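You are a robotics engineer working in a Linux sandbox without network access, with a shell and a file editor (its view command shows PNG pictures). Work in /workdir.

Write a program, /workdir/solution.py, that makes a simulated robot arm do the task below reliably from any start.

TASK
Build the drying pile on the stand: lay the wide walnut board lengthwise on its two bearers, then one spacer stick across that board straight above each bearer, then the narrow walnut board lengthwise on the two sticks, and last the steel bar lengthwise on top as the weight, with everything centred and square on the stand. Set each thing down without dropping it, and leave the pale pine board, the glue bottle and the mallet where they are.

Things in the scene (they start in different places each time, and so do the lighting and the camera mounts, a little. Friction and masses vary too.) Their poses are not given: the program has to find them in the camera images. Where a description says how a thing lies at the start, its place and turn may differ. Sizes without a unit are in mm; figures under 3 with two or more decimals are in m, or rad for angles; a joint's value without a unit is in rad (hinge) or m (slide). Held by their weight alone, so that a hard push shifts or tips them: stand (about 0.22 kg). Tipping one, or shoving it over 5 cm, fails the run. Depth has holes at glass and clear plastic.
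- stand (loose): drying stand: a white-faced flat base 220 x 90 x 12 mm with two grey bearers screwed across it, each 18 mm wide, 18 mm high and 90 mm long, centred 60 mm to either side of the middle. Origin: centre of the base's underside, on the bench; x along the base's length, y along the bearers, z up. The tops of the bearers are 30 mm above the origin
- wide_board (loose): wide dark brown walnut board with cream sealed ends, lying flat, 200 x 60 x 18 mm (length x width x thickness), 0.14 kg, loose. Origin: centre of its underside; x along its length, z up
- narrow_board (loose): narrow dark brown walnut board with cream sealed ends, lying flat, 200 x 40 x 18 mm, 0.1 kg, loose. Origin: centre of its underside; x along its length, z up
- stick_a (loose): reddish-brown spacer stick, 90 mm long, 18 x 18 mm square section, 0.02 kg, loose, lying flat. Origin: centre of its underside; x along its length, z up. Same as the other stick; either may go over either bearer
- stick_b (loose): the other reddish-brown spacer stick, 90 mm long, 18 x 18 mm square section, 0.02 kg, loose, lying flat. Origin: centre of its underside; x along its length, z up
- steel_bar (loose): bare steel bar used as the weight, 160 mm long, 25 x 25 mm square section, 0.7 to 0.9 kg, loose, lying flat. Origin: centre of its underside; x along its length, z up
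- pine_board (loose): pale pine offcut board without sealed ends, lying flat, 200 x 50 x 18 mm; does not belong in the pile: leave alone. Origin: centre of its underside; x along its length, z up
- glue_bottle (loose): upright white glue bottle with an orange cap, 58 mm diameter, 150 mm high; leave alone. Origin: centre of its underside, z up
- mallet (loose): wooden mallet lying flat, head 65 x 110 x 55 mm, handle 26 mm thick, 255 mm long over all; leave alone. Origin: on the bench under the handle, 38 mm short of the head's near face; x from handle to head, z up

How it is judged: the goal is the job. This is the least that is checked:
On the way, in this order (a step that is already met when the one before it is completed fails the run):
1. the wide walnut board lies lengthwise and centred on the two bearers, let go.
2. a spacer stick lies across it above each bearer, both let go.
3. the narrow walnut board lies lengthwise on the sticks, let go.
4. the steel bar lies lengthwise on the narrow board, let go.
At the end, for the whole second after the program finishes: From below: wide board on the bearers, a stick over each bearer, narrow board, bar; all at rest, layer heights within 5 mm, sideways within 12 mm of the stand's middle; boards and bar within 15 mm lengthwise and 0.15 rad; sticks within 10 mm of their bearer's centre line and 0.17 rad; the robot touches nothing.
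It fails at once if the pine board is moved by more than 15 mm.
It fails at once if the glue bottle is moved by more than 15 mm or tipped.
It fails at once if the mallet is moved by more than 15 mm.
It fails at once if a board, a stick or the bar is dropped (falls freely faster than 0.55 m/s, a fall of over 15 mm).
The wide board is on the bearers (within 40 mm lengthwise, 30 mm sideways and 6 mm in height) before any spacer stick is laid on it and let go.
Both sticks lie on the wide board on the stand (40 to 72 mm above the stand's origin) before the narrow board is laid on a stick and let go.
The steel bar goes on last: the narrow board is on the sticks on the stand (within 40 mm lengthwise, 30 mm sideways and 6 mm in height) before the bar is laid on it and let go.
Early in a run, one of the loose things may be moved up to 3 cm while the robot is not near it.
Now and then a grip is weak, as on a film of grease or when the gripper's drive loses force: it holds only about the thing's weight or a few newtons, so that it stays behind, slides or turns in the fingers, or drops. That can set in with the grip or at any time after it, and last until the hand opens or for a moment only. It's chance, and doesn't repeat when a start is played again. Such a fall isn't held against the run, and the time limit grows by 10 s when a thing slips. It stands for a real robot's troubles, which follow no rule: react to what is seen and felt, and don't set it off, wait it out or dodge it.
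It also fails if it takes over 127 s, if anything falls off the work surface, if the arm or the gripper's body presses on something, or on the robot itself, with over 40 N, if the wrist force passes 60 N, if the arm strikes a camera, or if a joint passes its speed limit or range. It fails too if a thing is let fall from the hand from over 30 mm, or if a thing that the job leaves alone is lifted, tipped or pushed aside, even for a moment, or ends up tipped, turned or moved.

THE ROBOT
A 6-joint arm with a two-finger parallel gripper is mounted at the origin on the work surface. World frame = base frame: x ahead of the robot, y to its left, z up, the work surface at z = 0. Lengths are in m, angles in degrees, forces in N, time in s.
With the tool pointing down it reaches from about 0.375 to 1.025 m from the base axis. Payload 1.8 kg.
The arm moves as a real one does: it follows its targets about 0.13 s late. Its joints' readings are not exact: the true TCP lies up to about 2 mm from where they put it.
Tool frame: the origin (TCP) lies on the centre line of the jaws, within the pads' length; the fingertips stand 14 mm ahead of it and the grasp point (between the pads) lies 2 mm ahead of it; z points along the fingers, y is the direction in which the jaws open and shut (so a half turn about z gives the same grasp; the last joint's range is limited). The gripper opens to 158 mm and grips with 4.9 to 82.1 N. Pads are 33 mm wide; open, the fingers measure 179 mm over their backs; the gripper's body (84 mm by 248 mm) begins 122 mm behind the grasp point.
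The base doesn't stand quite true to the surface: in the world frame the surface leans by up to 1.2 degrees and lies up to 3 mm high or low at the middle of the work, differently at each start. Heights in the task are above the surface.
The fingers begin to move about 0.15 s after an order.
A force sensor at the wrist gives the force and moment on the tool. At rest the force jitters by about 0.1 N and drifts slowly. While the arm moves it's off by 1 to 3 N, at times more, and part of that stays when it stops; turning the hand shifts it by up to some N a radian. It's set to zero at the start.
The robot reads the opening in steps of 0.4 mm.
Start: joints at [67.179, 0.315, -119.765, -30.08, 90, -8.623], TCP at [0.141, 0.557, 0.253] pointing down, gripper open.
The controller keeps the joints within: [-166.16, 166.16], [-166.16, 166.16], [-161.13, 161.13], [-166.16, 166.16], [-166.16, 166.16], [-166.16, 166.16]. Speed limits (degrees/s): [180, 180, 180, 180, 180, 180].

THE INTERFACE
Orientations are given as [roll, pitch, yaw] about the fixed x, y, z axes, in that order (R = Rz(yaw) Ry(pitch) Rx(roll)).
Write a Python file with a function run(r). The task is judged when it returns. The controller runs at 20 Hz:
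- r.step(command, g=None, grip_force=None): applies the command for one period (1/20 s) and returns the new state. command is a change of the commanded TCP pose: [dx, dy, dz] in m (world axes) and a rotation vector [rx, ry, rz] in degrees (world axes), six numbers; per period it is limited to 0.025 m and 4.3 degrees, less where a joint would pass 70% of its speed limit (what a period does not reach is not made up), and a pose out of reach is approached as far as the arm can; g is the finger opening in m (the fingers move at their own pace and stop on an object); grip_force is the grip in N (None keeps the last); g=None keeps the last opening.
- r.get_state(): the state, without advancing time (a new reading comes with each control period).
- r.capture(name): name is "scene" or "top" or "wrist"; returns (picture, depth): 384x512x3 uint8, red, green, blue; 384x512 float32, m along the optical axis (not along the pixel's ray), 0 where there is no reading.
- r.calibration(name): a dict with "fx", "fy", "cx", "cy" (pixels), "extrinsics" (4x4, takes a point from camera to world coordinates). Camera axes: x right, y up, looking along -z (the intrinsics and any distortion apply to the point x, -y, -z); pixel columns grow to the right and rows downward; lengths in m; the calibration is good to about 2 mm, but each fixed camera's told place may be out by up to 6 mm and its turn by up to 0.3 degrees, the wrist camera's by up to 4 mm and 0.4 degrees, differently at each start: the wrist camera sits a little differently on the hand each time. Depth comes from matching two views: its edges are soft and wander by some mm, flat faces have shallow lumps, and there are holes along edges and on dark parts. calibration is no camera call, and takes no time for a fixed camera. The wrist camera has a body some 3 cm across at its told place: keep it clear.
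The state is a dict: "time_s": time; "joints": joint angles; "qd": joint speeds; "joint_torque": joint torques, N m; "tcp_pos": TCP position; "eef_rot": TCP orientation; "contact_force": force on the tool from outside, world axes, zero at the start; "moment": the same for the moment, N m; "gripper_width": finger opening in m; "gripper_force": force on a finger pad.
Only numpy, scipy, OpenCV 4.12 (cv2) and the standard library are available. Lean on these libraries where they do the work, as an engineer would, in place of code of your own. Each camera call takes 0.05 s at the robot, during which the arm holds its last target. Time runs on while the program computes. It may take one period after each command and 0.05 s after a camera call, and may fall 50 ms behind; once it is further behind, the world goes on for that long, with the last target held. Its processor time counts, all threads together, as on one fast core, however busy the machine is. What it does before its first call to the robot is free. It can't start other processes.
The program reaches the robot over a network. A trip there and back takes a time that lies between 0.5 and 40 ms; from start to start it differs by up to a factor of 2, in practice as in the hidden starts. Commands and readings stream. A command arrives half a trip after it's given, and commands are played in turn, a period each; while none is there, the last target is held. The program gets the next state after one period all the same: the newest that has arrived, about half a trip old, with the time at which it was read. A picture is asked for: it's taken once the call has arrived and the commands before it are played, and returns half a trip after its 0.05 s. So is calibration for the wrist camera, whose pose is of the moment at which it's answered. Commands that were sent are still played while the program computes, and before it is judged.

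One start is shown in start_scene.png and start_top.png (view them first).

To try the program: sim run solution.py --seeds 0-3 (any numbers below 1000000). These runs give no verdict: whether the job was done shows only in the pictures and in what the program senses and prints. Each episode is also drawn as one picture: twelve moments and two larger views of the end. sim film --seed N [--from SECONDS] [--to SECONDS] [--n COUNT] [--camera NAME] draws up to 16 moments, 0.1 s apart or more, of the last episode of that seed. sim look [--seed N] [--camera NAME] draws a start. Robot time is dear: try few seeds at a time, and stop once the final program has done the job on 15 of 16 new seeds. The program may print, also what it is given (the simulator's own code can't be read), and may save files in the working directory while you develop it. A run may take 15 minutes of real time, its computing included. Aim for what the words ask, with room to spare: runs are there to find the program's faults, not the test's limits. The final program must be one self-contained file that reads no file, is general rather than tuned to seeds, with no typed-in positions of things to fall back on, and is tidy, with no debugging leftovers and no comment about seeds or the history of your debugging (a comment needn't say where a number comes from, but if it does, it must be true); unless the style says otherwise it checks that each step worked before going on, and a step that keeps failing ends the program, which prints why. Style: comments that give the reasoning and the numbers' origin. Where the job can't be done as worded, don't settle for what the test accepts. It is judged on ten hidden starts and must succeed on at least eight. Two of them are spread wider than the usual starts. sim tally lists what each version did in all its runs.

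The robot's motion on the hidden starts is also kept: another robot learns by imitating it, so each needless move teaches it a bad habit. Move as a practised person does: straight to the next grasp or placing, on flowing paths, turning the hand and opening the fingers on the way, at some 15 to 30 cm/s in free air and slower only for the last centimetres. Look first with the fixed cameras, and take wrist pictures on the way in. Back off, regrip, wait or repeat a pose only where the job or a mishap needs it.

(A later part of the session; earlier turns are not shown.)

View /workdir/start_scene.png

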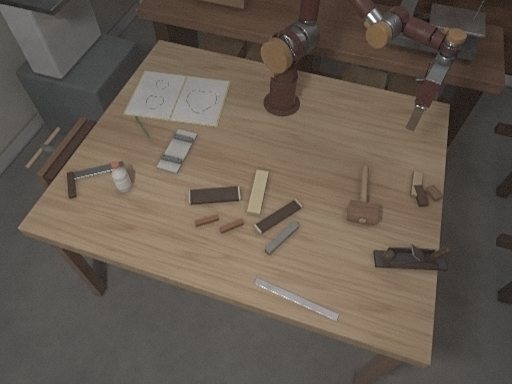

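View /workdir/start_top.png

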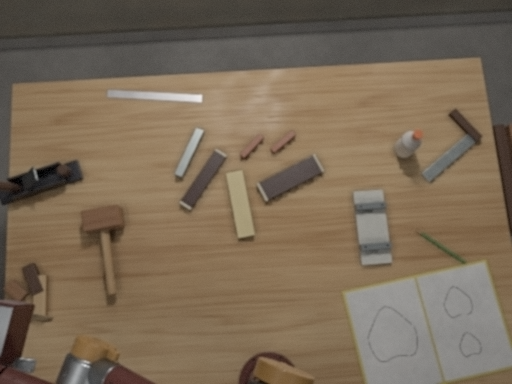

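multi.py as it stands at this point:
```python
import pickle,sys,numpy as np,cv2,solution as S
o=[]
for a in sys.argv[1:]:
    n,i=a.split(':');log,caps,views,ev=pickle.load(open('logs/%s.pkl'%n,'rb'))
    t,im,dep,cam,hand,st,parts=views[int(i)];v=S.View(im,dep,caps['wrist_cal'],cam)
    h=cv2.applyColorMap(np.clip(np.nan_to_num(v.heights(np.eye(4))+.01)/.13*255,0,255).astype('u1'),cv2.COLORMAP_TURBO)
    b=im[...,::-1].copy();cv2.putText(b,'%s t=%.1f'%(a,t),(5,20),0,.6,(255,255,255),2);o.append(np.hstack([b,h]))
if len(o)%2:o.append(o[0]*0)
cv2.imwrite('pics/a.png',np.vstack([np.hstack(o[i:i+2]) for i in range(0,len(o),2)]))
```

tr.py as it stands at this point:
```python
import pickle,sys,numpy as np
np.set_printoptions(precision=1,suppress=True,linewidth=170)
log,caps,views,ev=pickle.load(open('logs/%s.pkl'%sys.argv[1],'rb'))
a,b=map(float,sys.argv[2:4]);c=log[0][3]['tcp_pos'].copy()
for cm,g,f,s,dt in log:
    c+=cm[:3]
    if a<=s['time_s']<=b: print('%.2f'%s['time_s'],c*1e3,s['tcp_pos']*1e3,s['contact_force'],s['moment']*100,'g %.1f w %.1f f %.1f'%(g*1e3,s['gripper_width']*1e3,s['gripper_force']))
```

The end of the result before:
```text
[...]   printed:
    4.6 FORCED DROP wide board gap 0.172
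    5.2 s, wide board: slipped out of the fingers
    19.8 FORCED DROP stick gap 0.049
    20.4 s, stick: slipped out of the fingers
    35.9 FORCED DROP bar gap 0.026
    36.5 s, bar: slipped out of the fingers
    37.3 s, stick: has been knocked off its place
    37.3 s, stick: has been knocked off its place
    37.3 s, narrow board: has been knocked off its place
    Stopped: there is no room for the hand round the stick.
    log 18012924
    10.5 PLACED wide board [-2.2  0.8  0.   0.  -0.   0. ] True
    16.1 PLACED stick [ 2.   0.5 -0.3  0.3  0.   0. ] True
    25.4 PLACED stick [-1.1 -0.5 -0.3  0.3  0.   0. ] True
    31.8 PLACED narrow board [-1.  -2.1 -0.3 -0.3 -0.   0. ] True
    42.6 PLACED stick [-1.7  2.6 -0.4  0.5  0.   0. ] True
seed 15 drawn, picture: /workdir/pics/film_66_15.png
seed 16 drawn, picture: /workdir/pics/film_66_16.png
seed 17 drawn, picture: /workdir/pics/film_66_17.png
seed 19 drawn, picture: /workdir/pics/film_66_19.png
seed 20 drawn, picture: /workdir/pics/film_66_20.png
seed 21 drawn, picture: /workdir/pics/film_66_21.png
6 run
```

```bash
cd /workdir; cat > ids.py <<'E'
import pickle,sys
n=sys.argv[1];V=pickle.load(open('logs/%s.pkl'%n,'rb'))[2]
print(*['%s:%d'%(n,min(range(len(V)),key=lambda i:abs(V[i][0]-float(t)))) for t in sys.argv[2:]])
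E
python3 multi.py $(python3 ids.py 17946971 17.6 40.6 41.6 43.5 45.7 53.4) $(python3 ids.py 17884321 6.8 9); cp pics/a.png pics/c.png;  python3 multi.py $(python3 ids.py 17976402 40 46 54.8 99) $(python3 ids.py 18012924 37.3 99); awk '$1>16.6&&$1<19.5 || $1>39&&$1<46' logs/17946971.txt | cut -c1-120; python3 tr.py 17946971 17.9 18.6;  python3 tr.py 17946971 43.0 45.2; tail -12 logs/17884321.txt
```

View /workdir/pics/c.png

View /workdir/pics/a.png

```text
17.6 look 9 level -0.1 [592.7  -5.7 107.3 124.   -0.7   0.3]
17.6    locate stick [-0.  -7.   0.3  0.4 -0.1 -0.8]
17.6    grasp stick (array([ 0. ,  0. , -1.5,  0. , -0. ,  0. ]), 58)
18.2    halt; left 2 [-6.2  1.6 18.1]
19.1 look 10 level 0.3 [607.9 -10.4 122.4 126.3  -0.3   0.1]
19.1    locate stand None
19.1    locate stick [ 0.   1.   0.1  0.  -0.2 -1.3]
40.5 look 21 level 0.5 [551.1  98.1 196.9   1.   -0.4   0. ]
40.5    locate stand [ 0.  2.  0.  1. -0.  0.]
40.5    locate bar [ 0.   0.   0.1  1.4 -0.1  0.6]
41.1 look 22 level 0.5 [555.5 104.7 125.1   6.7  -0.2   0.1]
41.1    locate bar [ 0.   0.   0.1 -0.4 -0.1  0.6]
41.1    grasp bar (array([20. ,  0. ,  0.5,  0. , -0. ,  0. ]), 31)
43.3 look 23 level -0.1 [490.8 157.5 145.7  -0.3   0.1   0.1]
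43.3    locate bar [-1.   1.  -0.2 -0.  -0.2  0.2]
43.3    SEAT bar [20.   0.   0.5  0.  -0.   0. ] [18.6  1.  -6.   0.   3.8  0. ]
44.5    halt; left 0 [-0.3  0.1 -8.1]
45.7 look 24 level -0.3 [481.4 174.6 190.1  -3.1  -4.1   0.1]
45.7    locate stand [-3.   2.   0.   1.4 -0.   0. ]
45.7    locate wide board [-5.1 21.4  0.2 13.6  0.1  0.6]
45.7    locate stick None
45.7    locate stick [-2.  -0.   0.2  1.4  0.3 -3.4]
45.7    locate narrow board None
45.7    locate narrow board [-0.8 -3.  -0.4  3.  -0.2 -1.8]
45.7    locate bar None
45.8    locate bar None
45.8    locate bar [ 3.  -0.1  0.2 -1.  -0.1  1.6]
45.8 PLACED bar [ 131.9 -117.9  -74.4  -16.3    6.3    2.6] False
17.93 [608.4 -18.2  37.5] [607.7 -14.1  62.9] [ 0.3 -0.  -0.5] [ 5.7  4.2 -0.2] g 58.0 w 58.0 f 0.0
17.98 [608.4 -18.3  32.1] [609.4 -15.1  56.8] [-0.  -0.7  0. ] [-8.1 -4.7  0.6] g 58.0 w 58.0 f 0.0
18.02 [608.4 -18.3  27.8] [610.8 -15.6  51. ] [-0.4 -1.1  0.5] [-15.1  -7.3   0.3] g 58.0 w 58.0 f 0.0
18.07 [608.4 -18.3  24.3] [611.3 -14.9  45.1] [-0.5  0.  -0.3] [ 1.1 -3.3  1.4] g 58.0 w 58.0 f 0.0
18.12 [608.3 -18.3  21.6] [611.6 -15.1  39.8] [ 0.6  0.1 -1.4] [ 1.3 -4.  -0.4] g 58.0 w 58.0 f 0.0
18.18 [608.3 -18.4  19.4] [612.  -16.   35.8] [-6.2  1.6 18.1] [ 23.6 242.2 -16.6] g 58.0 w 58.0 f 13.0
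18.23 [608.4 -17.7  30.4] [614.7 -16.2  35.4] [-3.5  0.2 15.6] [-26.4 167.4 -12.2] g 58.0 w 58.0 f 7.4
18.27 [608.2 -17.2  30.2] [617.3 -15.6  34.9] [ 4.1  1.2 15.9] [ -5.3 -21.7   1.3] g 58.0 w 58.0 f 8.6
18.32 [607.6 -16.7  30.6] [616.5 -15.5  35.1] [ 3.8 -0.4  8. ] [-15.8 -45.1   3.5] g 58.0 w 58.0 f 3.9
18.38 [607.1 -16.2  32.8] [614.2 -15.3  35.6] [-2.2 -1.   5.3] [-40.7  84.1  -1.4] g 58.0 w 58.0 f 2.5
18.43 [607.1 -15.8  38.5] [613.9 -14.4  36.5] [ 1.  -1.2  1.3] [-22.5  -3.9  -2.5] g 58.0 w 58.0 f 0.2
18.48 [607.1 -15.7  46.3] [612.4 -13.6  37. ] [ 0.7 -1.1 -0.6] [-18.6  -6.5  -0.3] g 58.0 w 58.0 f 0.0
18.52 [607.1 -15.6  56.5] [609.6 -12.3  38.5] [-0.4  0.2 -2.2] [1.3 4.1 1.6] g 58.0 w 58.0 f 0.0
18.57 [607.2 -15.5  67.6] [608.  -11.2  43.2] [ 1.   0.3 -2.2] [ 3.7  6.1 -1.7] g 58.0 w 58.0 f 0.0
43.04 [494.2 149.4 146.8] [510.5 135.7 147.7] [ 1.3  0.3 -5. ] [-5.3 -0.1 -1.7] g 0.0 w 24.7 f 55.0
43.09 [489.5 155.5 146.7] [505.5 142.3 149.7] [ 0.9 -0.2 -5.6] [-11.9  -0.9  -1.3] g 0.0 w 24.7 f 55.0
43.14 [485.1 161.2 146. ] [499.6 149.4 150.2] [-0.1  1.1 -7.2] [ 1.6 15.1 -2.5] g 0.0 w 24.7 f 55.0
43.19 [481.1 166.4 144.1] [493.8 155.9 150. ] [-0.4  0.5 -7.6] [10.6 30.3 -1.5] g 0.0 w 24.7 f 55.0
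43.32 [479.6 168.3 140.2] [481.7 169.6 147.7] [-1.6  1.6 -7.5] [39.1 32.3 -1.5] g 0.0 w 24.7 f 55.0
43.37 [478.7 169.5 136.3] [478.3 172.2 145.8] [-3.1  2.2 -9.9] [44.1 74.7 -0.9] g 0.0 w 24.7 f 55.0
43.42 [479.  169.9 132.6] [478.3 172.2 145.2] [-1.2 -1.6 -9.9] [-25.6  34.   -2.9] g 0.0 w 24.7 f 55.0
43.47 [478.9 170.  128.7] [479.9 173.5 145.6] [-0.  -1.4 -5.7] [-38.8   9.9  -2.6] g 0.0 w 24.7 f 55.0
43.52 [478.9 170.  125.3] [480.6 176.5 143.9] [ 0.8  2.3 -6.1] [36.5 -0.6  3.4] g 0.0 w 24.7 f 55.0
43.57 [478.9 170.  122.6] [479.5 177.2 139.7] [ 0.2  1.2 -7.2] [27.6 23.9  1.4] g 0.0 w 24.7 f 55.0
43.62 [478.9 170.  120.4] [477.8 176.1 134.6] [-0.8 -0.7 -8.8] [-14.   47.5  -2.2] g 0.0 w 24.7 f 55.0
43.67 [479.1 170.  118.7] [476.7 175.6 130.3] [-1.5 -0.9 -9.9] [-19.   56.3  -3.9] g 0.0 w 24.7 f 55.0
43.72 [479.5 170.  117.2] [476.5 176.1 127.6] [-1.3  0.2 -8.9] [ 0.7 57.5 -1.7] g 0.0 w 24.7 f 55.0
43.77 [480.  170.  116.1] [477.5 176.4 126. ] [-1.   0.6 -8.8] [ 7.6 55.1 -1.7] g 0.0 w 24.7 f 55.0
43.82 [480.3 170.  115.2] [479.3 176.2 125.1] [-0.6 -0.  -8.6] [-2.9 41.6 -1.9] g 0.0 w 24.7 f 55.0
43.87 [480.2 170.  114.5] [481.  176.  124.4] [ 1.  -0.5 -7.8] [-10.6  26.   -2.1] g 0.0 w 24.7 f 55.0
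43.92 [480.2 170.  113.9] [481.7 176.3 123.4] [ 0.1  0.1 -7.8] [-1.9 31.1 -0.2] g 0.0 w 24.7 f 55.0
43.97 [480.2 169.9 113.4] [481.6 176.6 122.1] [-0.9  0.4 -8.9] [ 5.5 47.7 -0.3] g 0.0 w 24.7 f 55.0
44.02 [480.2 169.9 113. ] [481.8 176.4 121.2] [-0.7 -0.3 -8.9] [-4.2 51.9 -2.2] g 0.0 w 24.7 f 55.0
44.07 [480.2 169.9 112.5] [482.5 176.4 120.9] [-0.3 -0.1 -8.6] [-6.8 45.5 -2.1] g 0.0 w 24.7 f 55.0
44.12 [480.2 169.9 112.1] [483.1 176.6 120.8] [-0.4  0.2 -8.5] [-0.6 40.2 -1.4] g 0.0 w 24.7 f 55.0
44.17 [480.2 169.9 111.6] [483.5 176.7 120.6] [-0.5  0.1 -8.1] [ 0.9 39.3 -0.7] g 0.0 w 24.7 f 55.0
44.22 [480.2 169.9 111.2] [483.4 176.6 120. ] [-0.1 -0.2 -8.1] [-3.6 39.3 -2.7] g 0.0 w 24.7 f 55.0
44.27 [480.2 169.9 110.7] [483.  176.5 119.2] [-0.5 -0.6 -8.4] [-5.6 44.3 -3.8] g 0.0 w 24.7 f 55.0
44.32 [480.2 169.9 110.3] [482.7 176.6 118.5] [-0.4 -0.2 -8.4] [-0.1 48.3 -1.4] g 0.0 w 24.7 f 55.0
44.37 [480.2 169.9 109.8] [482.6 176.6 118. ] [-0.7  0.1 -8.6] [-2.2 49.  -2.5] g 0.0 w 24.7 f 55.0
44.42 [480.2 169.9 109.4] [482.8 176.4 117.6] [-0.6 -0.1 -8.5] [-2.1 46.1 -0.7] g 0.0 w 24.7 f 55.0
44.47 [480.2 169.9 108.9] [482.9 176.4 117.3] [-0.5  0.1 -8.2] [-4.2 45.4 -2.6] g 0.0 w 24.7 f 55.0
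44.52 [480.2 169.9 108.7] [483.  176.4 116.8] [-0.3  0.1 -8.1] [-1.4 42.1 -1.1] g 0.0 w 24.7 f 55.0
44.57 [480.2 169.9 110.5] [483.  176.5 116.4] [-0.3 -0.  -8.2] [-0.9 43.3 -0.3] g 0.0 w 24.7 f 55.0
44.62 [480.2 169.9 110.5] [482.8 176.4 115.9] [-0.3  0.2 -8.4] [-2.6 40.4 -3.2] g 41.0 w 24.7 f 55.0
44.67 [480.2 169.9 110.5] [482.6 176.3 115.9] [-0.9 -0.4 -8.6] [-7.  53.8 -2.1] g 41.0 w 24.7 f 55.0
44.72 [480.2 169.9 110.5] [483.  176.5 116.2] [-0.2  0.2 -8.1] [ 5.2 39.1 -0.6] g 41.0 w 24.7 f 55.0
44.77 [480.2 169.9 110.5] [483.6 176.5 116.7] [-1.2 -0.3 -1.2] [-5.6 22.5 -1.3] g 41.0 w 26.7 f 0.0
44.82 [480.2 169.9 110.5] [485.5 176.9 118.6] [1.  0.5 1.5] [ 1.2 -0.3 -0.6] g 41.0 w 35.3 f 0.0
44.87 [479.9 169.9 111.6] [485.3 176.8 118.4] [0.4 0.7 0.8] [3.3 2.1 0.2] g 41.0 w 38.8 f 0.0
44.92 [479.6 170.  115. ] [483.7 176.5 117.1] [-2.2 -0.4 -2.2] [-5.9 29.6 -2. ] g 41.0 w 40.4 f 0.0
44.97 [479.6 170.  120.6] [484.2 176.6 118.1] [ 0.4  0.6 -1. ] [ 3.5  9.2 -1. ] g 41.0 w 40.8 f 0.0
45.02 [479.6 170.1 128.4] [483.8 176.1 120. ] [ 0.7 -0.1 -0.1] [-8.  -3.3 -2.3] g 41.0 w 40.8 f 0.0
45.07 [479.6 170.1 136.6] [480.8 176.  121.6] [-1.   0.4 -3.2] [-1.2 22.1 -1.4] g 41.0 w 41.2 f 0.0
45.12 [479.7 170.2 144.4] [479.1 175.5 125.9] [-1.7  0.5 -4. ] [-6.1 26.4 -0.1] g 41.0 w 41.2 f 0.0
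45.17 [479.7 170.3 151.7] [479.8 175.6 133.6] [-0.6  1.  -0.5] [-6.5 14.5 -1.5] g 41.0 w 41.2 f 0.0
5.6 look 1 level 3.0 [413.5 -35.2 111.   -9.2  -0.2   0.1]
5.6    locate stand [ 7.1  8.   0.  -2.  -0.   0. ]
6.4 look 2 level 2.3 [ 411.5 -158.9   99.8   -6.4   -0.2    0.2]
6.4    locate stand [-1.   0.   0.  -0.6 -0.   0. ]
6.4    locate wide board None
6.4    locate wide board None
6.5    locate wide board None
7.4 look 3 level 1.8 [ 409.5 -119.2  212.3   -6.6   -0.5    0.1]
7.4    locate stand [-0.  1.  0. -0. -0.  0.]
7.4    locate wide board None
7.4    locate wide board None
7.5    locate wide board None
```

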